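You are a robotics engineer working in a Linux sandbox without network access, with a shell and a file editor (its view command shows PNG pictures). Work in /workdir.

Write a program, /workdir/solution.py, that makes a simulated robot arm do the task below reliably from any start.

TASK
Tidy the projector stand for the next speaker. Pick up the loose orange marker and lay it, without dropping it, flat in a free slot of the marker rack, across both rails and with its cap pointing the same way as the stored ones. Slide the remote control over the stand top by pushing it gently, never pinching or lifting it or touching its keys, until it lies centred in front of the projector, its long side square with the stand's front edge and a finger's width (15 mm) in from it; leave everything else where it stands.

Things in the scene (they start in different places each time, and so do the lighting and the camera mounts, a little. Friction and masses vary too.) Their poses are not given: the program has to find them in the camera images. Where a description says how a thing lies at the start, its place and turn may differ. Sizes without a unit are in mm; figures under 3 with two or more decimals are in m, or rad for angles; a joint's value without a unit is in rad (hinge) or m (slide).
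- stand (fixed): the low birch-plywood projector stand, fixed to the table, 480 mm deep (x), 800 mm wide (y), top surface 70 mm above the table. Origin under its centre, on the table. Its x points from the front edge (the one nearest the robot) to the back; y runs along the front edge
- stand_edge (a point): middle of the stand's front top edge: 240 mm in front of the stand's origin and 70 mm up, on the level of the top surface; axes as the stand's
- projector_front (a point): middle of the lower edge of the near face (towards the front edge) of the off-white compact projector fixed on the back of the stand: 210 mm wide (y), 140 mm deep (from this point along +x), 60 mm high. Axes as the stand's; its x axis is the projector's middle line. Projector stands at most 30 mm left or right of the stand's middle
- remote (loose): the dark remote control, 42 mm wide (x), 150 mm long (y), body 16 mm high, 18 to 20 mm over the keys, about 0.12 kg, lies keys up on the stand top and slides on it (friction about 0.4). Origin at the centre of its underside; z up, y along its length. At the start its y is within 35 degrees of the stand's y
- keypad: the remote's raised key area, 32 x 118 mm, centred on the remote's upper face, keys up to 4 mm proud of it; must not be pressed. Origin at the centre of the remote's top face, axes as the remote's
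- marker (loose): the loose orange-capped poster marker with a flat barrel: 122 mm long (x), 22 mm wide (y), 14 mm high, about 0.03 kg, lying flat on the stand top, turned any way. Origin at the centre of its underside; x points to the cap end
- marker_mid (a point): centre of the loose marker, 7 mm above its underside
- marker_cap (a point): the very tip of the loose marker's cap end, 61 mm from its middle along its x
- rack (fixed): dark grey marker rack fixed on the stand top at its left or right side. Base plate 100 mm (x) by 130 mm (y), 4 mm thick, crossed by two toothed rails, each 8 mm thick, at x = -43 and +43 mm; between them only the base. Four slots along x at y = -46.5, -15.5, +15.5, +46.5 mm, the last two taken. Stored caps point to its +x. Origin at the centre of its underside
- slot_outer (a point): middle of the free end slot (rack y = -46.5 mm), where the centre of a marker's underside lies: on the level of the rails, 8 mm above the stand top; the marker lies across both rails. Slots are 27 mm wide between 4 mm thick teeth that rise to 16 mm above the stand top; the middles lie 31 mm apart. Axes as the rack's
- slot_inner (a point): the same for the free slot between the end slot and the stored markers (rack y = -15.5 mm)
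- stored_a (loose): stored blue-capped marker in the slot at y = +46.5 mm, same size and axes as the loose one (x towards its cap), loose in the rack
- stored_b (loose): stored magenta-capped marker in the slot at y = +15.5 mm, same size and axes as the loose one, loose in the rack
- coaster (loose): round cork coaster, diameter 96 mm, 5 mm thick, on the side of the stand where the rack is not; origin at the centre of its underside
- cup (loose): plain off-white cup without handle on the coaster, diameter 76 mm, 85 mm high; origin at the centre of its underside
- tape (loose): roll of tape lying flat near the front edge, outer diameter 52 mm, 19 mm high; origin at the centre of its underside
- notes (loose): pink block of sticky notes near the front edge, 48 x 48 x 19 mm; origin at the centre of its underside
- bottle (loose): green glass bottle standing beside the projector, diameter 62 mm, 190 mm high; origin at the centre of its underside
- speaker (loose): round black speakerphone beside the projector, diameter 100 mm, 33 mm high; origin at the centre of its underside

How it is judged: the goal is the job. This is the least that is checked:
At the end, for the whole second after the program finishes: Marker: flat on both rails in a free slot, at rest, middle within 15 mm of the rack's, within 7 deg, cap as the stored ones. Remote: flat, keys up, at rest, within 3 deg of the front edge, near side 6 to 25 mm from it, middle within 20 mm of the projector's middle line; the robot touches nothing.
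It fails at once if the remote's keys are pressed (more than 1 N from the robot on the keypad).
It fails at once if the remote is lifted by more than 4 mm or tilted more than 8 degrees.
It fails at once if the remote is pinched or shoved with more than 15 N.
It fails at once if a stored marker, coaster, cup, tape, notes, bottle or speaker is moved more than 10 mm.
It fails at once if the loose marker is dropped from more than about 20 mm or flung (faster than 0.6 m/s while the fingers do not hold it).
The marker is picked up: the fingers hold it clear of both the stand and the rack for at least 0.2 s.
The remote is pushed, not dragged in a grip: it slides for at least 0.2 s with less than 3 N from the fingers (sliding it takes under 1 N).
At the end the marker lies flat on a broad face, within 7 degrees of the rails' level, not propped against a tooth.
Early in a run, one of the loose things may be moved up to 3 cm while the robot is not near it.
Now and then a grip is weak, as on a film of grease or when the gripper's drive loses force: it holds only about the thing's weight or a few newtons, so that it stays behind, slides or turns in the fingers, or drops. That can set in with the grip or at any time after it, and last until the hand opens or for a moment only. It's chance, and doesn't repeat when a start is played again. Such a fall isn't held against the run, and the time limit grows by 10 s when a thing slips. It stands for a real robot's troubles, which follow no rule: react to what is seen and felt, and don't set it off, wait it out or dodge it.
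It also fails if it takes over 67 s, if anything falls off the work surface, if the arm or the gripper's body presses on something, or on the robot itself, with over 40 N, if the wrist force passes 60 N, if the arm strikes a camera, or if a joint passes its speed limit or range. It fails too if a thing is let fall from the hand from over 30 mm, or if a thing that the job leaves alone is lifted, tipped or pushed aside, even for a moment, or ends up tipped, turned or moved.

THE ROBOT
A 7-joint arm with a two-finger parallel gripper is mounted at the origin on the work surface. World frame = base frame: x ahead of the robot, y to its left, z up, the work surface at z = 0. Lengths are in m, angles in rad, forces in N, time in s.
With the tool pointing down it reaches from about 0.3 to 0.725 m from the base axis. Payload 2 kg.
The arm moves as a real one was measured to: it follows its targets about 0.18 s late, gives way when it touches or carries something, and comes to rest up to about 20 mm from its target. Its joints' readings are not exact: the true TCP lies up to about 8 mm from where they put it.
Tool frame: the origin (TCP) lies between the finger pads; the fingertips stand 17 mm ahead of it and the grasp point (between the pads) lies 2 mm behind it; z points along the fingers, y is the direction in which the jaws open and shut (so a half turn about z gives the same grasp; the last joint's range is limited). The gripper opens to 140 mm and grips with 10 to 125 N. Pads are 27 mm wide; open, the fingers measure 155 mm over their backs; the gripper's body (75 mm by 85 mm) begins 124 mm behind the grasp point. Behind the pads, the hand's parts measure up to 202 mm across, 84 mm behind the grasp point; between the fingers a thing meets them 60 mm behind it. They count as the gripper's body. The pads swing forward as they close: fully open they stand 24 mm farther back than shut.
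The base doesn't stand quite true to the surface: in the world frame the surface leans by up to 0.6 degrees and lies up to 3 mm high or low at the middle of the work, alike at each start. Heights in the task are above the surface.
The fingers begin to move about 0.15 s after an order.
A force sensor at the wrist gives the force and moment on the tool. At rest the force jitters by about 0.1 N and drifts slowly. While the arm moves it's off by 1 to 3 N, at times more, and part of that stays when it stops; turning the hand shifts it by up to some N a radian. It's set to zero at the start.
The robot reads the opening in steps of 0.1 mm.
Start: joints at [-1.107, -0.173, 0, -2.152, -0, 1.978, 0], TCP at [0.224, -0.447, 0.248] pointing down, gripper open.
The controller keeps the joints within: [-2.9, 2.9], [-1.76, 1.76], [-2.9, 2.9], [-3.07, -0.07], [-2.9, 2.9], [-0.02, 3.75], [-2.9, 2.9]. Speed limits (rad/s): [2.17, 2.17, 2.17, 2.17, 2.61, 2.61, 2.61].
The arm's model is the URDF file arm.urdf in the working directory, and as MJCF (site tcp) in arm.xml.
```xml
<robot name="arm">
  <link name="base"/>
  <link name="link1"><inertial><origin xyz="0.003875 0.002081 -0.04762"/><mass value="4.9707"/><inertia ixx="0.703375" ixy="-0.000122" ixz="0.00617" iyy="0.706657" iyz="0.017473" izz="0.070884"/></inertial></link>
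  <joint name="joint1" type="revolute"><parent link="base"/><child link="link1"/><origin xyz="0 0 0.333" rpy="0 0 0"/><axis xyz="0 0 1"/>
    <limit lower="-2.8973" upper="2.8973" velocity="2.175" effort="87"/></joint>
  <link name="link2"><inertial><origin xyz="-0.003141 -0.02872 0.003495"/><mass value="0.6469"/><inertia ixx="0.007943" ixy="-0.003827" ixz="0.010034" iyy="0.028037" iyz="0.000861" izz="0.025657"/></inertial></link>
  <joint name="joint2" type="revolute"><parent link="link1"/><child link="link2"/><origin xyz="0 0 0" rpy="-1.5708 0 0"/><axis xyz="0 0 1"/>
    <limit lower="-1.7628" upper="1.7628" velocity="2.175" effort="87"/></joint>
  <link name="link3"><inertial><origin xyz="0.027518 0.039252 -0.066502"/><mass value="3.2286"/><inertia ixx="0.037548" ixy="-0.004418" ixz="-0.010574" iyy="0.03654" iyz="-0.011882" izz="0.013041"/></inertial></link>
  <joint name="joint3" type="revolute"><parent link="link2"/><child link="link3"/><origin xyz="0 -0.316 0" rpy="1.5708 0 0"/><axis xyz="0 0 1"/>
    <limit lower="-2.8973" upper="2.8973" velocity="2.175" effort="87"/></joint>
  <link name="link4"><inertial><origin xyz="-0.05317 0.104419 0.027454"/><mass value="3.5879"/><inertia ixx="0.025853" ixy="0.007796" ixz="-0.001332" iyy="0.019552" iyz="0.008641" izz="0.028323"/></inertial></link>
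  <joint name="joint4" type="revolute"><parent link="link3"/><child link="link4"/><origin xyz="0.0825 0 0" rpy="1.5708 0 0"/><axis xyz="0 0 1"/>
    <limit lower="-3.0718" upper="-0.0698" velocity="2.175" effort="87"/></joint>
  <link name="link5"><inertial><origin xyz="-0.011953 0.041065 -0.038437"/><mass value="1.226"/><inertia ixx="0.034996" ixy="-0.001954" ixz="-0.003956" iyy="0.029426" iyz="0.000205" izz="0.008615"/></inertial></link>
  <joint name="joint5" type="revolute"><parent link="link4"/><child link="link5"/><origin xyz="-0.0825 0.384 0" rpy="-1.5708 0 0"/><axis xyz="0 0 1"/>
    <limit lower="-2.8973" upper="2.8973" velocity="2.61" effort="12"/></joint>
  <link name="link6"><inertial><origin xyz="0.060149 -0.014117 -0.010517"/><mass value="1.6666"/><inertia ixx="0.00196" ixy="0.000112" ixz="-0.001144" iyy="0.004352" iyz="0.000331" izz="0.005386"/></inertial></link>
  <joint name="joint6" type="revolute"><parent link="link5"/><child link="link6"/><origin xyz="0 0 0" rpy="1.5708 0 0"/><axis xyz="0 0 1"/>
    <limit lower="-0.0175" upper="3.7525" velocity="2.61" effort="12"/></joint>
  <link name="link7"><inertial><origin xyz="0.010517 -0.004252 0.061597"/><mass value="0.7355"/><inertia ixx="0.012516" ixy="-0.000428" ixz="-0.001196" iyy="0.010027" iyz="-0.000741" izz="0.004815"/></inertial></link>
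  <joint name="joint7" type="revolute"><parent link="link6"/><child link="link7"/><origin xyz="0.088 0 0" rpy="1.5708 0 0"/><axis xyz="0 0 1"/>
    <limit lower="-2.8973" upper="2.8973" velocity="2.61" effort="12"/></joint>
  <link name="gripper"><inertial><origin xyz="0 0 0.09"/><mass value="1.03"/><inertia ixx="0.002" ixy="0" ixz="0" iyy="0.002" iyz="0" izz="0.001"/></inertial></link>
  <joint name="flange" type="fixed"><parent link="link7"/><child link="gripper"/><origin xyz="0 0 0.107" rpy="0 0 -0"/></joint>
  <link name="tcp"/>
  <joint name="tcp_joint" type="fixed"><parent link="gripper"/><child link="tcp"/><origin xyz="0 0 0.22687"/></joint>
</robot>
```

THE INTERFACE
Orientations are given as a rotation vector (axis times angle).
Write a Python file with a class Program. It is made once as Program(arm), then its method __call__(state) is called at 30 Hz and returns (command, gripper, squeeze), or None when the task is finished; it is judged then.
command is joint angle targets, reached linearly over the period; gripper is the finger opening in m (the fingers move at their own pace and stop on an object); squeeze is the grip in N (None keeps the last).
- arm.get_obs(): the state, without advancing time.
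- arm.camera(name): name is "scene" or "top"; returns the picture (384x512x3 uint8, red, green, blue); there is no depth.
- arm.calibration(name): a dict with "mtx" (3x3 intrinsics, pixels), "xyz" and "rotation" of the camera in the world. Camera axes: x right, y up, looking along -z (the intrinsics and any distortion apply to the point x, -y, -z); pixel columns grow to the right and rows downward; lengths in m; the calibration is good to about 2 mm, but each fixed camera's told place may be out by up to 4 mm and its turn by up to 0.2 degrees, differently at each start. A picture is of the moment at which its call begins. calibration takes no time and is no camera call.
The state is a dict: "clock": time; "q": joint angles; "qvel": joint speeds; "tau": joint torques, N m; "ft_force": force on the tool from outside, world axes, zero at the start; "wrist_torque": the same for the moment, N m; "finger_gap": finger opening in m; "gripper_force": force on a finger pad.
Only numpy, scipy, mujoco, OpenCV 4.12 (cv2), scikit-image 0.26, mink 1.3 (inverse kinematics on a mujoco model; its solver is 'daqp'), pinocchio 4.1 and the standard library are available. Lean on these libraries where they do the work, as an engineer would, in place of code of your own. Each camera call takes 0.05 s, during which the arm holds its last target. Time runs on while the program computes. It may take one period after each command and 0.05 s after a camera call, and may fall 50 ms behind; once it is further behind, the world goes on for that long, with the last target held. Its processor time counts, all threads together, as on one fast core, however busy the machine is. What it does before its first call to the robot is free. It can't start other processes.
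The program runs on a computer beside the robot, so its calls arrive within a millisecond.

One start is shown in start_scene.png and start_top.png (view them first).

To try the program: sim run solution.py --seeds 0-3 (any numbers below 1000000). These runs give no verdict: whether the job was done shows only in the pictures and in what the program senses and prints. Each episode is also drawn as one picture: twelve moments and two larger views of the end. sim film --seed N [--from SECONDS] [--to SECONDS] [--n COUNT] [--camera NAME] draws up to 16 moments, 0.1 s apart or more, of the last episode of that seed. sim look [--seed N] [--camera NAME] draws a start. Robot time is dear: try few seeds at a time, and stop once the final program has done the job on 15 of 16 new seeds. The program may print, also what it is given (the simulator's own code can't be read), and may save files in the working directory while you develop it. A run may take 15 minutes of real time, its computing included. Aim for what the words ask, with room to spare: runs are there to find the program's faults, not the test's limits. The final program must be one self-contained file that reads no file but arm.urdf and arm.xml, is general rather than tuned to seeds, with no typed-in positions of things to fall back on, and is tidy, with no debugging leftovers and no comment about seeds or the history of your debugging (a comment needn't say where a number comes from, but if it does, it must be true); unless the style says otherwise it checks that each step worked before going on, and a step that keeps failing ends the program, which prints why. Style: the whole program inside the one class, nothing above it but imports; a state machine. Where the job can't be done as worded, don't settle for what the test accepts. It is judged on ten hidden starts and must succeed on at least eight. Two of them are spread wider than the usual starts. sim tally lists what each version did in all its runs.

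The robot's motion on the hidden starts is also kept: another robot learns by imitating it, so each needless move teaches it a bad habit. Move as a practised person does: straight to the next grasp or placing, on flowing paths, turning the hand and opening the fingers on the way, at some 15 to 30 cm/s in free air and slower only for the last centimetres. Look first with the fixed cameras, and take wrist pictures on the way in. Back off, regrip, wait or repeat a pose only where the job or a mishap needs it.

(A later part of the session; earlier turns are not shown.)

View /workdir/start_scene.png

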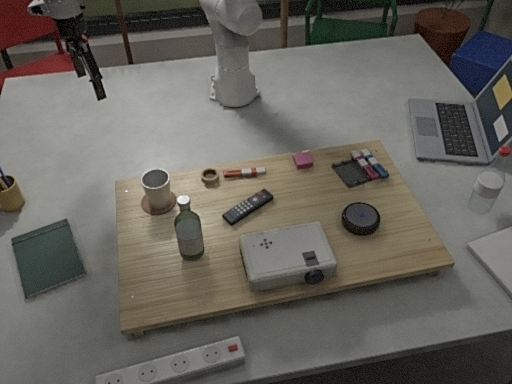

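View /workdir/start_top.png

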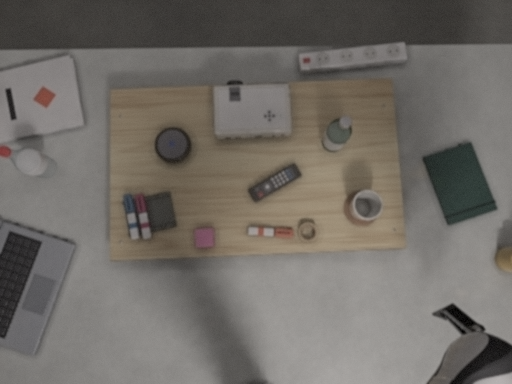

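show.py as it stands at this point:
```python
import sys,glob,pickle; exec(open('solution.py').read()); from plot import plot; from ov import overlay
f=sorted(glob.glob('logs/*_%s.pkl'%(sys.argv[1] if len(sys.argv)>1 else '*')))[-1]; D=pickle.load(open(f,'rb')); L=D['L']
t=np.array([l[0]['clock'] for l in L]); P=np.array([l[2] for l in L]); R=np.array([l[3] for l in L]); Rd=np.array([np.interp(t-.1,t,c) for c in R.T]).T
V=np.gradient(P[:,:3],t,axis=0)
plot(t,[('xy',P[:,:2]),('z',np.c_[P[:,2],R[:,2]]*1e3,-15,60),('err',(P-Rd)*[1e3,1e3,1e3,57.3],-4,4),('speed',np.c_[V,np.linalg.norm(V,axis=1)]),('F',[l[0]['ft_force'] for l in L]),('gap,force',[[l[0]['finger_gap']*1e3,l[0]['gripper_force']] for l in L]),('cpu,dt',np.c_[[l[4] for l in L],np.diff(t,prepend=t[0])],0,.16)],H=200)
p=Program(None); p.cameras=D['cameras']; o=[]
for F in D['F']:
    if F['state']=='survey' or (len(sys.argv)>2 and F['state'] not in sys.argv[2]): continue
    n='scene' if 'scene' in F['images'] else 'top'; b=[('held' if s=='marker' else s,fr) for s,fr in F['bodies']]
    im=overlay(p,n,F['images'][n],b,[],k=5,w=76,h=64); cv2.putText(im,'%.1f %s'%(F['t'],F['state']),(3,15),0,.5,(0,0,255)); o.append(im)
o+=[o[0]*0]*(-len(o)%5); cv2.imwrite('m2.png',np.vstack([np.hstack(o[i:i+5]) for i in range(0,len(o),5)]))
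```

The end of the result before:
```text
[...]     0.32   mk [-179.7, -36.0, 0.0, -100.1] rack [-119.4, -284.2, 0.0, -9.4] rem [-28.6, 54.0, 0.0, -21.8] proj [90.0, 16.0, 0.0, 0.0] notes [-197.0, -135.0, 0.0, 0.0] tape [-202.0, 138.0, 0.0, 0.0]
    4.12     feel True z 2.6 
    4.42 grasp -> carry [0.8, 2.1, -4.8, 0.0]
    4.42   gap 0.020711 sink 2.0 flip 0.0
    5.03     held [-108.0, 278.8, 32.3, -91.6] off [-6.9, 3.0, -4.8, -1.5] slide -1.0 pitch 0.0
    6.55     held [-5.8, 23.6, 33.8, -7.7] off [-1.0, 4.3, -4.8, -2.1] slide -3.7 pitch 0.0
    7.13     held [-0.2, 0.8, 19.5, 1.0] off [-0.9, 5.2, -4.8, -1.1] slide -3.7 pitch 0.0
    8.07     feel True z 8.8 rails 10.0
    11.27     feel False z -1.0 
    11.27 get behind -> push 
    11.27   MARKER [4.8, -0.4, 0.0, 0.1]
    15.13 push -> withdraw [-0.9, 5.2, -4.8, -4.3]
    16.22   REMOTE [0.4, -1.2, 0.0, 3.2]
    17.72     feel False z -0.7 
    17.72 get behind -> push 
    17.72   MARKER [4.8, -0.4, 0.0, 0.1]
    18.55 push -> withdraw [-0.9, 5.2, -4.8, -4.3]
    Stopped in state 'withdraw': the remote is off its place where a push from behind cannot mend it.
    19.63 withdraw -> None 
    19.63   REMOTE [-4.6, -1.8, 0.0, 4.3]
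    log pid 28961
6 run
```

```bash
cd /workdir; python show.py 24913 reach,push,withdraw; cp m2.png m3.png; python show.py 28961 push,withdraw; python - <<'E'
import pickle,glob,numpy as np
np.set_printoptions(suppress=True,precision=1)
for pid in(24913,28961):
    D=pickle.load(open(glob.glob('logs/*_%d.pkl'%pid)[0],'rb'))
    for F in D['F']:
        if F['state']=='reach' and 'cap' in F['tops']: print(round(F['t'],1),F['tops']['cap'],F['tops'].get('tail'))
        if F['state'] in('push','withdraw'): print(round(F['t'],1),F['x']*[1e3,1e3,57.3],F['pictured'][0]*[1e3,1e3,1e3,57.3])
E
```

View /workdir/m3.png

View /workdir/m2.png

```text
1.1 [156.4 122.3 112.3] [154.4 148.6 142.2]
1.9 [155.9 121.8 111.5] [158.  151.5 145.1]
2.1 [156.5 122.7 112.5] [154.  147.8 141.4]
5.7 [156.2 121.7 111.3] [160.4 153.9 147.4]
6.0 [155.8 121.5 111.1] [161.  154.4 148. ]
6.5 [156.5 122.7 112.5] [157.4 151.6 146.3]
10.2 [157.  122.3 112.1] [160.9 154.3 147.9]
11.0 [155.5 121.7 111.6] [157.  151.1 145.7]
18.5 [-27.6  37.2 -11.1] [27.7 24.1  1.1 -6.9]
18.8 [-30.7  36.5  -6.6] [16.9 28.4  0.8 -1.9]
19.2 [-42.9  34.1   3.1] [ 0.1 31.6  1.1  4.2]
19.5 [-61.7  31.7   8. ] [-19.   32.1   1.2   9.4]
19.9 [-81.5  29.   10.1] [-39.1  31.1   1.3  12.7]
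20.2 [-102.1   24.    11.8] [-59.7  26.8   1.3  14.6]
20.6 [-122.3   18.6   12. ] [-80.5  21.4   1.4  14.9]
20.9 [-143.5   12.5   11.4] [-101.4   14.9    1.4   13.7]
21.3 [-164.1    7.6    6.9] [-122.4    8.3    1.5   10.1]
21.6 [-186.3    4.4    3.7] [-143.     2.5    1.5    4.8]
22.2 [-204.8    3.8    1.5] [-161.1    0.6    1.5    2.6]
23.3 [-207.7    4.7    4.1] [-149.4    0.2   85.8    2.6]
1.1 [137.9  96.7  82.9] [162.1 154.3 146.3]
1.9 [141.6 100.   85.9] [163.2 155.7 147.6]
2.3 [141.9 100.4  86.5] [163.3 155.4 147.4]
2.9 [135.5  95.3  81.9] [156.3 149.1 141.4]
11.6 [-29.9  53.5 -20.5] [ 15.4  32.2   0.  -19.8]
11.9 [-34.6  53.  -16.6] [  4.5  39.6  -0.3 -11.8]
12.3 [-50.3  52.1  -4.7] [-12.4  46.    0.   -2.3]
12.6 [-68.9  51.    1.5] [-31.4  49.1   0.1   5.7]
13.0 [-88.9  47.7   7.9] [-51.4  49.2   0.2  12.2]
13.3 [-109.3   42.7   12. ] [-72.   46.1   0.3  16.7]
13.7 [-130.7   35.7   14.2] [-92.8  40.1   0.3  18.5]
14.0 [-151.9   27.4   12.5] [-113.7   31.4    0.3   17.5]
14.4 [-174.1   19.4    9.2] [-134.7   21.6    0.4   12.5]
15.1 [-204.6   14.1    0.4] [-164.6   12.     0.4    4.4]
16.2 [-203.6   14.8    3.2] [-152.7   11.8   84.7    4.2]
18.0 [-204.5   14.     1.2] [-157.    11.8    0.2    7.3]
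18.6 [-210.1   13.6    2. ] [-169.9   10.2   -0.1    4.4]
19.6 [-208.6   14.2    4.3] [-158.3   11.2   84.7    4.4]
```

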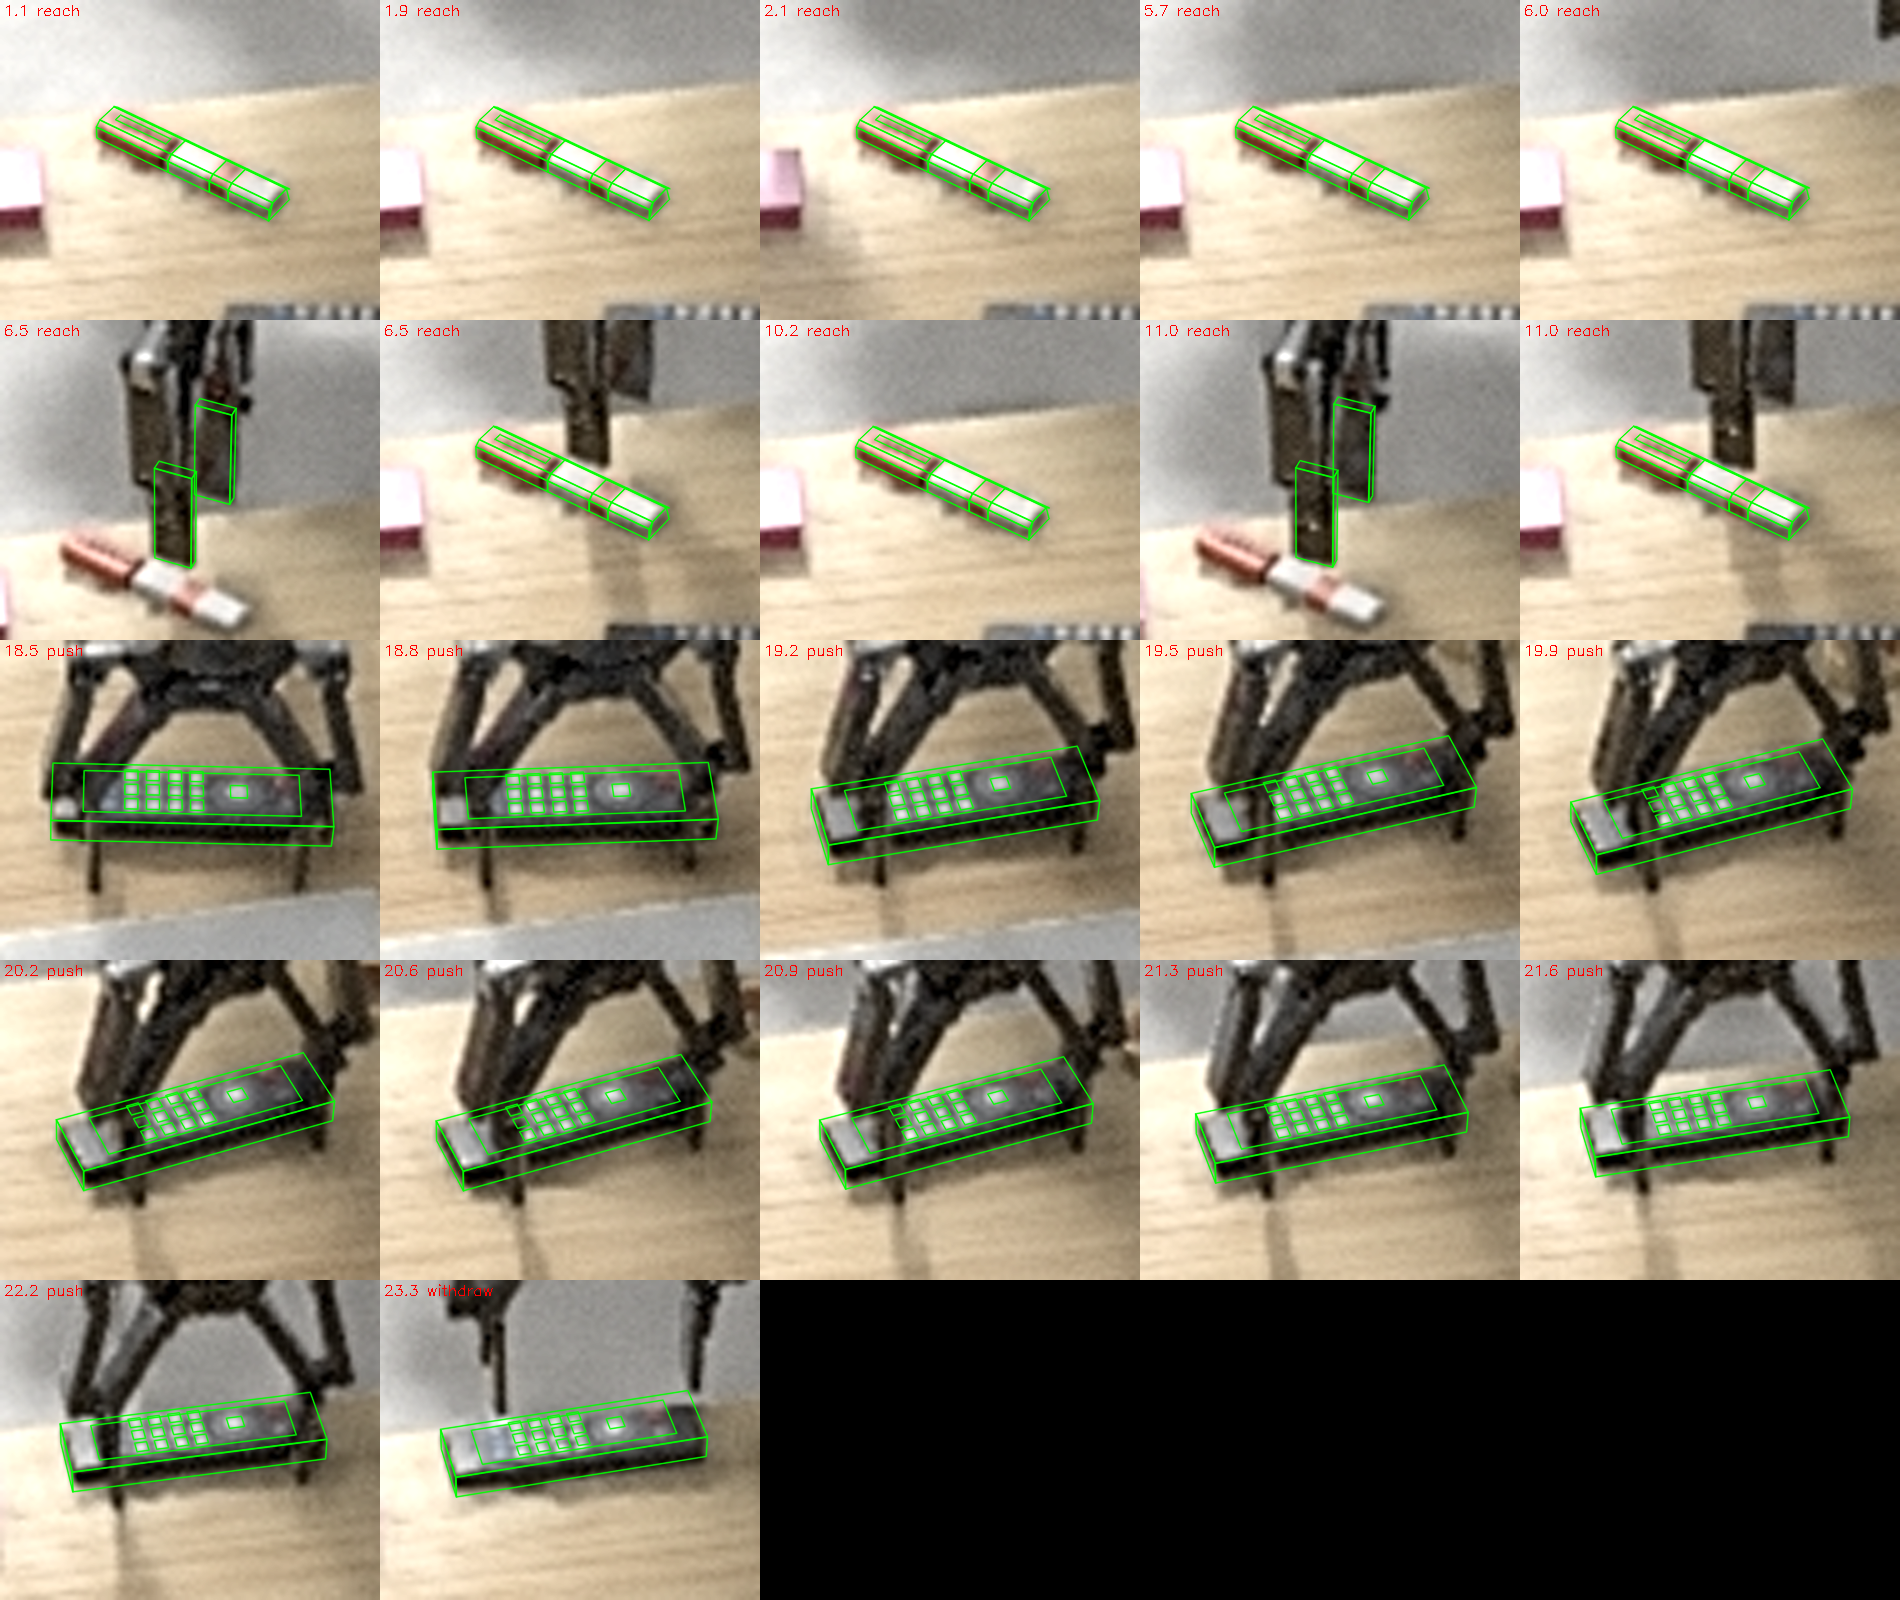

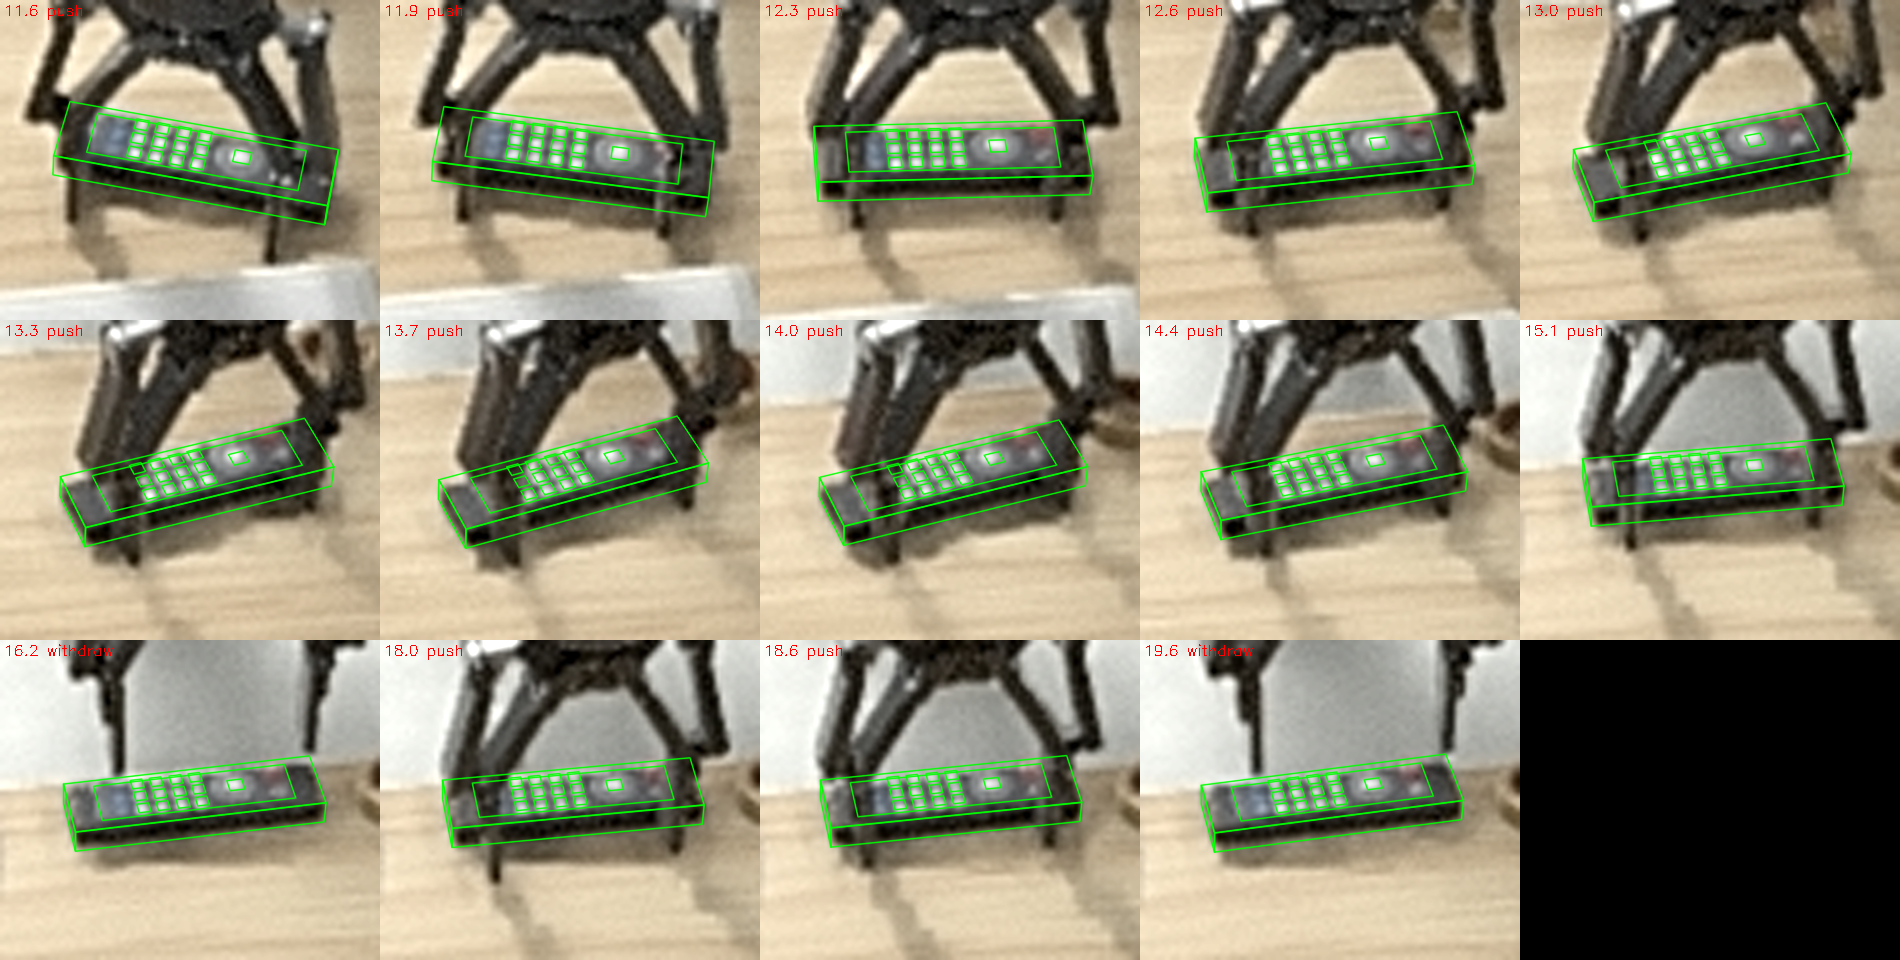

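```bash
cd /workdir && cat p_head.py p_sm.py
```

```bash
cd /workdir && cat p_vis.py
```

```bash
cd /workdir && cat dev_tail.py var.py refit.py zoom.py; ls logs data; sim tally
```

```text
import cv2
import mink
import mujoco
import numpy as np
from numpy.polynomial import Polynomial
from scipy import ndimage
from scipy.optimize import least_squares
from scipy.spatial.transform import Rotation


class Program:
    """Racks the loose marker, then pushes the remote to the stand's front edge.

    A state machine: each state is a generator that yields once per control period and returns
    the name of the next state.

    Poses are (x, y, z, yaw) in the stand's frame, whose origin is the middle of its top surface.
    The hand's pose is that of the point between the tips of the shut fingers. Both cameras are
    registered to the stand at the start. The arm hides its work from the top camera, so the
    scene camera guides the hand, and touch gives its height.
    """

    # Things (m)
    STAND_DEPTH, STAND_WIDTH, STAND_HEIGHT = 0.48, 0.8, 0.07
    MARKER_WIDTH, MARKER_HALF_LENGTH = 0.022, 0.061
    REMOTE_HALF = np.array([0.021, 0.075])
    FREE_SLOTS = (-0.0465, -0.0155)
    RAIL_TOP, TOOTH_TOP = 0.008, 0.016
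    SLOT_PLAY = np.array([0.013, 0.004, 0.0035, 0.08])  # of a racked marker's pose, as seen
    EDGE_GAP = 0.015

    # Hand (m, N)
    TIP_AHEAD, PAD_HALF_WIDTH = 0.017, 0.012
    REACH = REMOTE_HALF[0] + PAD_HALF_WIDTH  # from the hand to the middle of the pushed remote
    GRASP_OPENING, RACK_OPENING, PUSH_OPENING = 0.052, 0.038, 0.1
    SQUEEZE, TOUCH_FORCE = 20.0, 3.0

    # Motion (m, s)
    XY, Z, YAW, FLAT = (0, 1), (2,), (3,), (0, 1, 3)
    TRAVEL_HEIGHT, PUSH_HEIGHT, GRIP_HEIGHT = 0.042, 0.006, 0.002
    TRAVEL_SPEED, PUSH_SPEED, TOUCH_SPEED, TURN_SPEED = 0.2, 0.06, 0.022, 1.1
    TIME_LIMIT, TRIES = 65.0, 5
    WRIST_RANGE = 2.83

    # The arm's controller, identified from its joint torques
    DELAY = 0.1
    FLANGE_STIFFNESS, FLANGE_DAMPING = np.repeat([400.0, 15.0], 3), np.repeat([37.0, 2.0], 3)
    JOINT_STIFFNESS = np.diag([40.0, 30.0, 50.0, 25.0, 35.0, 25.0, 10.0])
    JOINT_DAMPING = np.diag([4.0, 6.0, 5.0, 5.0, 3.0, 2.0, 1.0])
    JOINT_FRICTION = np.array([0.7, 1.0, 0.7, 0.9, 0.4, 0.5, 0.45])
    JOINT_LOAD = np.array([-0.45, -2.0, -0.2, 1.2, 0.0, -0.1, 0.0])

    # Colours as (red - green, green - blue) over brightness
    HUES = {"wood": (0.04, 0.05), "grey": (0.005, 0.005), "orange": (0.13, 0.04),
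            "pink": (0.14, -0.06), "blue": (-0.06, -0.05)}
    # Paints, with their usual brightness beside the wood's
    PAINTS = {"cap": 0.8, "barrel": 1.3, "band": 0.8, "tail": 1.3, "clip": 0.5, "body": 0.5,
              "keypad": 0.6, "keys": 1.4, "dial": 1.6, "rail": 0.5, "finger": 0.25,
              "shade": 1.0, "shadow": 0.9}
    SHARPNESS = {"top": 0.9, "scene": 0.4}  # width of an edge in pixels
    BRIGHTNESS, REDNESS = np.float32([[0.299, 0.587, 0.114], [1, -1, 0]])
    CELL = 0.002                            # grid of the stand's plan view
    # Height of each thing's colours, and the turns tried in degrees
    SEARCHES = {"marker": (0.012, range(0, 360, 6)), "remote": (0.013, range(-60, 61, 5)),
                "rack": (0.01, range(0, 360, 5)), "notes": (0.017, [0]), "projector": (0.06, [0])}

    def __init__(self, arm):
        self.arm = arm
        self.shapes, self.patterns = self._make_shapes(), self._make_patterns()
        self.model = mujoco.MjModel.from_xml_path("arm.xml")
        self.data = mujoco.MjData(self.model)
        self.ik = mink.Configuration(self.model)
        self.tool_task = mink.FrameTask("tcp", "site", position_cost=1.0, orientation_cost=1.0)
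        self.elbow_task = mink.PostureTask(self.model, cost=[0, 0, 0.05, 0, 0, 0, 0])
        self.elbow_task.set_target(np.zeros(7))

        self.obs = None
        self.opening = 0.14
        self.paths = None              # per axis: polynomial, its start and end time
        self.history = []              # recent (time, joint reference, its speed)
        self.load = self.JOINT_LOAD.copy()
        self.lead = 0.0                # extra look-ahead before the hold of a camera call
        self.offset = np.zeros(4)      # true hand pose less the one the joints tell
        self.height_known = False
        self.pitch, self.slide, self.sink = 0.0, 0.0, 0.0  # of the marker in the fingers
        self.marker_racked = False
        self.visits = {}

        self.states = {"survey": self._survey, "reach": self._reach, "grasp": self._grasp,
                       "carry": self._carry, "seat": self._seat, "release": self._release,
                       "put down": self._put_down, "find marker": self._find_marker,
                       "get behind": self._get_behind, "push": self._push,
                       "withdraw": self._withdraw}
        self.state, self.steps = "survey", self._survey()

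    def __call__(self, state):
        self.obs = state
        while self.state is not None:
            try:
                next(self.steps)
            except StopIteration as finished:
                self._enter(finished.value)
            else:
                if self._now() < self.TIME_LIMIT:
                    return self._servo(), self.opening, self.SQUEEZE
                self._enter(self._give_up("out of time"))
        return None

    def _enter(self, state):
        self.visits[state] = self.visits.get(state, 0) + 1
        if self.visits[state] > self.TRIES:
            state = self._give_up(f"'{state}' has been tried {self.TRIES} times without success")
        self.state = state
        self.steps = self.states[state]() if state else None

    def _give_up(self, reason):
        """Says why the program stops; no state follows."""
        print(f"Stopped in state '{self.state}': {reason}.")

    # ------------------------------------------------------------------ states: the marker

    def _survey(self):
        """Finds the stand and all that is on it before the arm hides anything."""
        images = {camera: self._picture(camera) for camera in ("top", "scene")}
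        if not self._find_stand(images):
            return self._give_up("the stand's edges were not found")
        top = images["top"]
        found = {thing: self._search(thing, "top", top)
                 for thing in ("marker", "remote", "rack", "projector")}
        found.update(tape=self._find_tape(images["scene"]), notes=self._find_notes(top))
        missing = [thing for thing, pose in found.items() if pose is None]
        if missing:
            return self._give_up("not found: " + ", ".join(missing))
        self.projector, self.tape, self.notes = found["projector"], found["tape"], found["notes"]
        self.bottle = [("bottle", self._frame(*self._find_bottle(top)))]
        self.marker, self.remote = (self._refine(thing, found[thing], {"top": top})[0]
                                    for thing in ("marker", "remote"))
        self.rack = found["rack"]
        for _ in range(2):
            hidden = self.bottle + [("stored", self._frame(*self.rack))]
            self.rack, _ = self._refine("rack", self.rack, images, hidden)
        self.slot = self._beside(self.rack, 0.0, self.FREE_SLOTS[0], self.RAIL_TOP)
        self.free_spot = self.marker[:2]
        self.backdrop = self._without(images["scene"], [("marker", self._frame(*self.marker)),
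                                                        ("remote", self._frame(*self.remote))])
        clutter = self._cell_position(np.argwhere(self._classify(self._plan_view("top", top, 0.0)) > 0))
        self.clutter = clutter[self._distances(clutter, self.remote, self.REMOTE_HALF) > 0.012]
        self.obs = self.arm.get_obs()
        self.ik.update(self.obs["q"])
        self.paths = [(Polynomial([value]), 0.0, 0.0) for value in self._told_pose()]
        yield
        return "reach"

    def _reach(self):
        """Goes above the marker, looking on the way in case it has been moved."""
        self.opening = self.RACK_OPENING if self._over_rack(self.marker) else self.GRASP_OPENING
        # The hand faces the cap, unless only the other way round suits the last joint's range.
        turned = [0.0, 0.0, 0.0, np.pi]
        self.flip = np.pi * (self._wrist_lack(self.marker) + self._wrist_lack(self.slot) > 0.03
                             and self._wrist_lack(self.slot + turned) == 0)
        self._head_for_marker(self._travel_time(self._grasping_pose()))
        while True:
            left = self._time_left(self.FLAT)
            last = left < 1.1
            yield from self._wait(left - 0.4 if last else min(left - 0.95, 0.7))
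            image = yield from self._look("scene")
            if last:
                self._locate_fingers(image)
            if self.marker[2] > 0:  # not on the stand itself: one camera cannot place it
                seen = self.marker
            else:
                seen = self._locate_marker({"scene": image})
            if seen is None:
                return "find marker"
            change = self._relative(seen, self.marker)
            if np.hypot(*change[:2]) > 0.006 or abs(change[3]) > 0.1:
                self.marker = seen
                self._head_for_marker(max(self._time_left(self.FLAT), 0.9))
            elif last:
                self._steer(self.FLAT, self._grasping_pose(), 0.55)
                return "grasp"

    def _head_for_marker(self, duration):
        self._steer(self.FLAT, self._grasping_pose(), duration)
        self._steer_height(max(self.marker[2] + 0.025, 0.035), duration,
                           -0.04 * (self._hand()[2] > 0.07))

    def _grasp(self):
        """Comes down around the marker until the tips touch the stand, then grips just above it."""
        retreat = self._tip_retreat(self.opening)
        on_stand = self.marker[2] == 0
        level = self.marker[2] + (-retreat if on_stand else self.GRIP_HEIGHT)
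        doubt = 0.004 if self.height_known else 0.011
        yield from self._wait(self._time_left(self.FLAT) - 0.3)
        touched = yield from self._feel_down(level + doubt, level - 2 * doubt * on_stand)
        height = self._hand()[2]
        if on_stand and (not touched or height - level > 1.2 * doubt + 0.001):
            return "find marker"
        if on_stand:
            self.offset[2] += level - height
            self.height_known, height = True, level
        if touched:
            height += retreat + self.GRIP_HEIGHT
            self._steer_height(height, 0.25)
        self.opening = 0.0
        yield from self._wait(1.0, until=lambda: self.obs["gripper_force"] > 0.6 * self.SQUEEZE)
        if not self._holding():
            return "find marker"
        self.pitch, self.slide = 0.0, 0.0
        self.sink = height - self.marker[2]
        return "carry"

    def _carry(self):
        """Takes the marker over the low things to just above the free end slot."""
        height = self.TRAVEL_HEIGHT + self.marker[2]
        self._steer_height(height, 0.55)
        yield from self._wait(0.25, until=self._lost)
        if self._lost():
            return "find marker"
        self._steer(self.FLAT, self._placing_pose(), self._travel_time(self._placing_pose()))
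        for left in [self._time_left(self.FLAT) - 0.25] + [0.45] * int(self._time_left(self.FLAT) > 1.0):
            yield from self._wait(self._time_left(self.FLAT) - left, until=self._lost)
            mishap = yield from self._check_held()
            if mishap:
                return mishap
            self._steer(self.FLAT, self._placing_pose(), max(self._time_left(self.FLAT), 0.45))
        self._steer_height(self._resting_height(self.TOOTH_TOP) + 0.007, 0.6)
        yield from self._wait(0.5, until=self._lost)
        return "seat"

    def _seat(self):
        """Lines the marker up with the slot by sight and lowers it; touch tells rails from teeth."""
        self.seated, side = False, 0.0
        for shift in (0.0, 0.002, -0.0025, 0.004):
            if shift:
                self._steer_height(self._hand()[2] + 0.003, 0.25)
            for _ in range(4):
                mishap = yield from self._check_held()
                if mishap:
                    return mishap
                if shift and not side:
                    side = np.copysign(1.0, -self._relative(self._hand(), self._placing_pose())[1])
                target = self._beside(self._placing_pose(), 0.0, side * shift)
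                error = self._relative(self._hand(), target)
                self._steer(self.FLAT, target, 0.3)
                if abs(error[1]) + 0.047 * abs(error[3]) < 0.003:
                    break
                yield from self._wait(0.35)
            yield from self._wait(0.2 * bool(shift))
            rails, teeth = self._resting_height(self.RAIL_TOP), self._resting_height(self.TOOTH_TOP)
            touched = yield from self._feel_down(teeth + 0.004, self.RAIL_TOP + self.sink - 0.006)
            if self._lost():
                return "find marker"
            self.seated = not touched or self._hand()[2] < (rails + teeth) / 2
            if self.seated:
                break
        return "release"

    def _release(self):
        """Lets go and rises; the top camera meanwhile has a clear view of the remote."""
        self.opening = self.RACK_OPENING
        self._update_remote((yield from self._look("top")))
        yield from self._wait(0.6, until=lambda: self.obs["finger_gap"] > self.MARKER_WIDTH + 0.004)
        if not self.seated:
            return "find marker"
        self._steer_height(self.TRAVEL_HEIGHT + 0.006, 0.55)
        yield from self._wait(0.2)
        return "get behind"

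    def _put_down(self):
        """The marker has turned or slid in the fingers: lays it down for a new grasp."""
        spot = np.append(self.free_spot, [0.0, self._hand()[3]])
        self._steer_height(self.TRAVEL_HEIGHT + self.MARKER_HALF_LENGTH * abs(np.sin(self.pitch)), 0.4)
        self._steer(self.FLAT, spot, self._travel_time(spot))
        yield from self._wait(self._time_left(self.FLAT) - 0.2, until=self._lost)
        if not self._lost():
            yield from self._feel_down(self._resting_height(0.004), -0.004)
        return "find marker"

    def _find_marker(self):
        """After a mishap: opens, rises and finds the marker again."""
        self.opening = self.RACK_OPENING
        self._brake(self.FLAT)
        yield from self._wait(0.3)
        self._steer_height(max(self._hand()[2], 0.055), 0.55)
        yield from self._wait(0.6)
        marker = self._locate_marker({"scene": (yield from self._look("scene"))})
        if marker is None or not self._lies_clear(marker):
            marker = yield from self._look_from_aside()
        if marker is None:
            return self._give_up("the marker is nowhere to be seen on the stand")
        self.marker = marker
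        self.marker_racked = self._racked(marker)
        return "get behind" if self.marker_racked else "reach"

    def _look_from_aside(self):
        """Clears the top camera's view, so that both cameras give the marker's height too."""
        side, y = np.sign(self.rack[1]), self._hand()[1]
        y += -0.26 * side if y * side > 0.1 else 0.28 * side
< truncated lines 300-437 >
... np.r_[np.full(legs, 0.35), np.full(legs - 1, 0.7)]
        best = least_squares(cost, np.zeros(2 * legs - 1), bounds=(-limits, limits), max_nfev=8).x
        ys, yaws = route(best)
        return np.column_stack([xs, ys, np.zeros(legs + 1), yaws])

    # ------------------------------------------------------------------ watching the work

    def _picture(self, camera):
        self.obs = self.arm.get_obs()
        if self.paths:
            self.pictured = self._told_pose(), self.obs["finger_gap"]
        image = np.float32(self.arm.camera(camera))
        self.obs = self.arm.get_obs()
        return image

    def _look(self, camera):
        """Takes a picture on the move; the command before it makes up for the hold."""
        self.lead = 0.04
        yield
        self.lead = 0.0
        return self._picture(camera)

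    def _pictured_fingers(self, offset, part="finger"):
        told, gap = self.pictured
        return self._fingers(told + offset, gap, part)

    def _in_the_way(self):
        return self.bottle + [body for part in ("finger", "knuckle")
                              for body in self._pictured_fingers(self.offset, part)]

    def _without(self, image, bodies):
        """The scene picture with these bodies and their shadows painted out."""
        mask = np.zeros(image.shape[:2], np.uint8)
        columns, rows, _ = self._patch("scene", bodies, [], 4)
        mask[rows, columns] = 1
        return np.float32(cv2.inpaint(np.uint8(image), mask, 3, cv2.INPAINT_TELEA))

    def _locate_marker(self, images):
        """Pose of the marker if it is seen lying on the stand."""
        rough = self._search("marker", "scene", images["scene"])
        pose, tops = self._refine("marker", self.marker if rough is None else rough, images,
                                  self._in_the_way())
        return pose if self._is(tops, "cap", "orange") else None

    def _locate_in_space(self):
        """Pose of the marker, wherever it rests, from both cameras."""
        images = {camera: self._picture(camera) for camera in ("top", "scene")}
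        rough = self._search("marker", "top", images["top"], 0.008)
        if rough is None:
            return None
        pose, _ = self._fit(images, lambda p: [("held", self._frame(*p))], np.append(rough, 0.0),
                            [0.01, 0.01, 0.012, 0.15, 0.15], self._in_the_way(), self.backdrop)
        if pose[2] < 0.004 and not self._over_rack(pose):
            pose[2] = 0.0
        return pose[:4]

    def _locate_fingers(self, image):
        """Corrects the hand's place from the picture of its fingers."""
        hidden = self._pictured_fingers(self.offset, "knuckle") + self.bottle \
            + [("marker", self._frame(*self.marker))]
        guess = self.offset[:2] + self._snap(image, self._pictured_fingers(self.offset), hidden, 4)
        shift, _ = self._fit({"scene": image},
                             lambda p: self._pictured_fingers(np.r_[p, self.offset[2:]]),
                             guess, [0.003, 0.003], hidden, self.backdrop)
        if np.linalg.norm(shift) < 0.018:
            self.offset[:2] = shift

    def _check_held(self):
        """Corrects the poses of hand and held marker from a picture; names the state for a mishap."""
        if self._lost():
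            return "find marker"
        image = yield from self._look("scene")

        def bodies(p):
            offset = np.array([p[0], p[1], self.offset[2], p[2]])
            hand = self._frame(*(self.pictured[0] + offset))
            marker = hand @ self._frame(z=0.007 - self.sink, pitch=p[4]) @ \
                self._frame(p[3], z=-0.007, yaw=self.flip)
            return [("held", marker)] + self._pictured_fingers(offset)

        guess = np.r_[self.offset[[0, 1, 3]], self.slide, self.pitch]
        hidden = self._pictured_fingers(self.offset, "knuckle") + self.bottle
        p, _ = self._fit({"scene": image}, bodies, guess, [0.003, 0.003, 0.03, 0.003, 0.04],
                         hidden, self.backdrop)
        if self._lost():
            return "find marker"
        axes = self._frame(yaw=self.pictured[0][3])[:2, :2]
        along, across = (p[:2] - self.offset[:2]) @ axes
        turn, slide = p[2] - self.offset[3], p[3] - self.slide
        if self.state == "seat":
            # Over the dark rack the marker's ends are unclear, so the earlier picture counts too.
            if abs(along + slide) < 0.013:
                along = slide = 0.0
            across, turn = 0.7 * across, 0.5 * turn
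        self.offset[:2] += axes @ [along, across]
        self.offset[3] += turn
        self.slide += slide
        self.pitch = p[4] * (abs(p[4]) > 0.08)  # less is within the error of one camera
        return "put down" if abs(self.pitch) > 0.2 or abs(self.slide) > 0.025 else None

    def _seen_in_slot(self, image):
        self.marker, tops = self._refine("held", self.slot, {"scene": image}, self._in_the_way(),
                                         self.backdrop)
        return not self._is(tops, "cap", "grey") and self._racked(self.marker)

    def _track_remote(self, image):
        """Finds the remote near its expected pose in a scene picture; says whether it did."""
        hidden = self._in_the_way()
        shift = self._snap(image, [("remote", self._frame(*self.remote))], hidden, 5)
        pose = self.remote + [*shift, 0.0, 0.0]
        hidden.append(("remote's foot", self._frame(*pose)))  # the hand's shadow blurs that edge
        pose, tops = self._refine("remote", pose, {"scene": image}, hidden, self.backdrop, 0.002)
        light = {paint: colour.sum() for paint, colour in tops.items()}
        found = max(light.get("keys", 0), light.get("dial", 0)) > 1.15 * light.get("body", np.inf)
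        if found:
            self.remote = pose
        return found

    def _update_remote(self, top):
        """The remote may have been moved since the survey."""
        rough = self._search("remote", "top", top)
        if rough is not None and np.linalg.norm((rough - self.remote)[:2]) < 0.06:
            self.remote, _ = self._refine("remote", rough, {"top": top})

    def _holding(self):
        return abs(self.obs["finger_gap"] - self.MARKER_WIDTH) < 0.004

    def _lost(self):
        return not self._holding()

    def _resting_height(self, level):
        """Height of the hand at which the held marker first meets a rail at this level."""
        return level + self.sink + self.slide * np.sin(self.pitch) + 0.047 * abs(np.sin(self.pitch))

    def _placing_pose(self):
        return self._beside(self.slot + [0.0, 0.0, 0.0, self.flip], -np.clip(self.slide, -0.018, 0.018))

    def _grasping_pose(self):
        return self.marker + [0.0, 0.0, 0.0, self.flip]

    def _racked(self, marker):
        errors = [self._relative(marker, self._beside(self.rack, 0.0, y, self.RAIL_TOP))
                  for y in self.FREE_SLOTS]
        return any(np.all(np.abs(error) < self.SLOT_PLAY) for error in errors)

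    def _over_rack(self, marker):
        return np.all(np.abs(self._relative(marker, self.rack)[:2]) < [0.07, 0.085])

    def _lies_clear(self, marker):
        """Whether no part of the marker can be resting on another thing."""
        points = [self._beside(marker, x) for x in np.linspace(-0.06, 0.06, 7)]
        things = ((self.rack, (0.085, 0.08)), (self.notes, (0.05, 0.034)),
                  (self.tape, (0.05, 0.034)), (self.remote, (0.045, 0.085)))
        return not any(np.all(np.abs(self._relative(point, pose)[:2]) < size)
                       for pose, size in things for point in points)

    # ------------------------------------------------------------------ motion

    def _now(self):
        return self.obs["clock"]

    def _wait(self, seconds, until=lambda: False):
        end = self._now() + seconds
        while self._now() < end and not until():
            yield

    def _told_pose(self):
        """The hand's pose according to the joints."""
        self.data.qpos[:] = self.obs["q"]
        mujoco.mj_kinematics(self.model, self.data)
        tcp = self.data.site("tcp")
        axes = tcp.xmat.reshape(3, 3)
        tip = np.linalg.solve(self.stand, np.append(tcp.xpos + self.TIP_AHEAD * axes[:, 2], 1.0))
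        ahead = self.stand[:3, :3].T @ axes[:, 0]
        q = self.obs["q"]
        turn = q[0] + q[2] - q[6]  # roughly the yaw, with its whole turns
        return np.append(tip[:3], turn + self._wrap(np.arctan2(ahead[1], ahead[0]) - turn))

    def _hand(self):
        return self._told_pose() + self.offset

    def _along(self, axis, time, order=0):
        """An axis's reference or its derivative; after its end a path keeps its last speed."""
        curve, start, end = self.paths[axis]
        if time <= end:
            return curve.deriv(order)(time - start)
        speed = curve.deriv()(end - start)
        return (curve(end - start) + speed * (time - end), speed, 0.0)[order]

    def _reference(self):
        return np.array([self._along(axis, self._now()) for axis in range(4)]) + self.offset

    def _time_left(self, axes):
        return max(self.paths[axis][2] for axis in axes) - self._now()

    def _bearing(self, pose):
        """The hand's yaw at this place when the last joint is at the middle of its range."""
        base = np.linalg.inv(self.stand)[:2, 3]
        return np.arctan2(pose[1] - base[1], pose[0] - base[0])

    def _wrist_lack(self, pose):
        return max(abs(self._wrap(pose[3] - self._bearing(pose))) - self.WRIST_RANGE, 0.0)

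    def _hand_yaw(self, pose):
        """The yaw nearest to the pose's that the last joint can reach."""
        middle, present = self._bearing(pose), self._along(3, self._now())
        wrist = present + self._wrap(pose[3] - present) - middle
        if abs(wrist) > np.pi + 0.1:
            wrist = self._wrap(wrist)
        return middle + np.clip(wrist, -self.WRIST_RANGE, self.WRIST_RANGE)

    def _travel_time(self, pose):
        here = self._reference()
        distance = np.linalg.norm((pose - here)[:2])
        turn = self._hand_yaw(pose) - self._bearing(pose) - here[3] + self._bearing(here)
        return 0.3 + max(distance / self.TRAVEL_SPEED, abs(turn) / self.TURN_SPEED, 0.4)

    def _steer(self, axes, pose, duration, speed=(0.0, 0.0, 0.0, 0.0)):
        """Blends these axes from their present motion into a minimum-jerk path to the pose."""
        goal = np.append(pose[:3], self._hand_yaw(pose)) - self.offset
        for axis in axes:
            self._blend(axis, goal[axis], duration, speed[axis])

    def _steer_height(self, height, duration, speed=0.0):
        self._blend(2, height - self.offset[2], duration, speed)

    def _brake(self, axes, duration=0.4):
        for axis in axes:
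            position, speed = (self._along(axis, self._now(), order) for order in (0, 1))
            self._blend(axis, position + speed * duration / 2, duration, 0.0)

    def _blend(self, axis, goal, duration, end_speed):
        now, t = self._now(), duration
        position, speed, acceleration = (self._along(axis, now, order) for order in range(3))
        begun = Polynomial([position, speed, acceleration / 2])
        rest = np.linalg.solve([[1, 1, 1], [3, 4, 5], [6, 12, 20]],
                               [goal - begun(t), (end_speed - begun.deriv()(t)) * t,
                                -acceleration * t * t]) / t ** np.arange(3, 6)
        self.paths[axis] = Polynomial(np.r_[begun.coef, rest]), now, now + duration

    def _feel_down(self, slow_from, lowest):
        """Descends, slowly for the last part, until something pushes back; says whether it did."""
        drop = self._reference()[2] - slow_from
        if drop > 0.001:
            self._steer_height(slow_from, min(drop / self.TOUCH_SPEED * 1.6, 0.35 + drop / 0.12),
                               -self.TOUCH_SPEED)
        else:
            self._steer_height(self._reference()[2] - 0.002, 0.18, -self.TOUCH_SPEED)
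        forces = [self.obs["ft_force"]]
        while self._reference()[2] > lowest + 0.002:
            yield
            self.calm = np.median(forces[-12:], axis=0)
            fast = abs(self._along(2, self._now() - self.DELAY, 1)) > 1.5 * self.TOUCH_SPEED
            if self.obs["ft_force"][2] - self.calm[2] > self.TOUCH_FORCE * (1 + fast):
                self.paths[2] = Polynomial([self._told_pose()[2]]), 0.0, 0.0
                return True
            forces.append(self.obs["ft_force"])
        self._steer_height(lowest, 0.18)
        return False

    def _joints_for(self, time):
        """Joint angles that hold the hand upright on its path at this time."""
        x, y, z, yaw = (self._along(axis, time) for axis in range(4))
        position = (self.stand @ [x, y, z, 1.0])[:3] + [0.0, 0.0, self.TIP_AHEAD]
        yaw += np.arctan2(self.stand[1, 0], self.stand[0, 0])
        turn = mink.SO3.from_z_radians(yaw) @ mink.SO3.from_x_radians(np.pi)
        self.tool_task.set_target(mink.SE3.from_rotation_and_translation(turn, position))
        for _ in range(3):
            self.ik.integrate_inplace(mink.solve_ik(self.ik, [self.tool_task, self.elbow_task], 1.0,
                                                    "daqp", damping=1e-6, limits=[]), 1.0)
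        return self.ik.q

    def _servo(self):
        """Joint targets that make the soft, late arm follow the path, a fixed delay behind."""
        now, h = self._now(), 0.02
        before, q, after = (self._joints_for(now + k * h) for k in (-1, 0, 1))
        speed, acceleration = (after - before) / (2 * h), (after - 2 * q + before) / h ** 2
        period = min(now - self.history[-1][0], 0.1) if self.history else 0.0
        self.history = self.history[-8:] + [np.r_[now, q, speed]]
        past = np.array(self.history)
        due = np.array([np.interp(now - self.DELAY, past[:, 0], column) for column in past.T[1:]])
        error, speed_error = due[:7] - self.obs["q"], due[7:] - self.obs["qvel"]

        self.data.qpos[:] = q
        mujoco.mj_forward(self.model, self.data)
        jacobian, inertial = np.zeros((6, 7)), np.zeros(7)
        mujoco.mj_jacBody(self.model, self.data, jacobian[:3], jacobian[3:],
                          self.model.body("gripper").id)
        mujoco.mj_mulM(self.model, self.data, inertial, acceleration)
        stiffness = (jacobian.T * self.FLANGE_STIFFNESS) @ jacobian + self.JOINT_STIFFNESS
        damping = (jacobian.T * self.FLANGE_DAMPING) @ jacobian + self.JOINT_DAMPING
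        self.load = np.clip(self.load + 2.0 * period * stiffness @ error,
                            self.JOINT_LOAD - 3 * self.JOINT_FRICTION,
                            self.JOINT_LOAD + 3 * self.JOINT_FRICTION)
        friction = self.JOINT_FRICTION * np.tanh(speed / 0.006 + error / 0.004)
        torque = damping @ speed + inertial + friction + self.load
        target = q + self.lead * speed + 0.7 * error + 0.08 * speed_error \
            + np.linalg.solve(stiffness, torque)
        return np.clip(target, *(self.model.jnt_range + [0.02, -0.02]).T)
```

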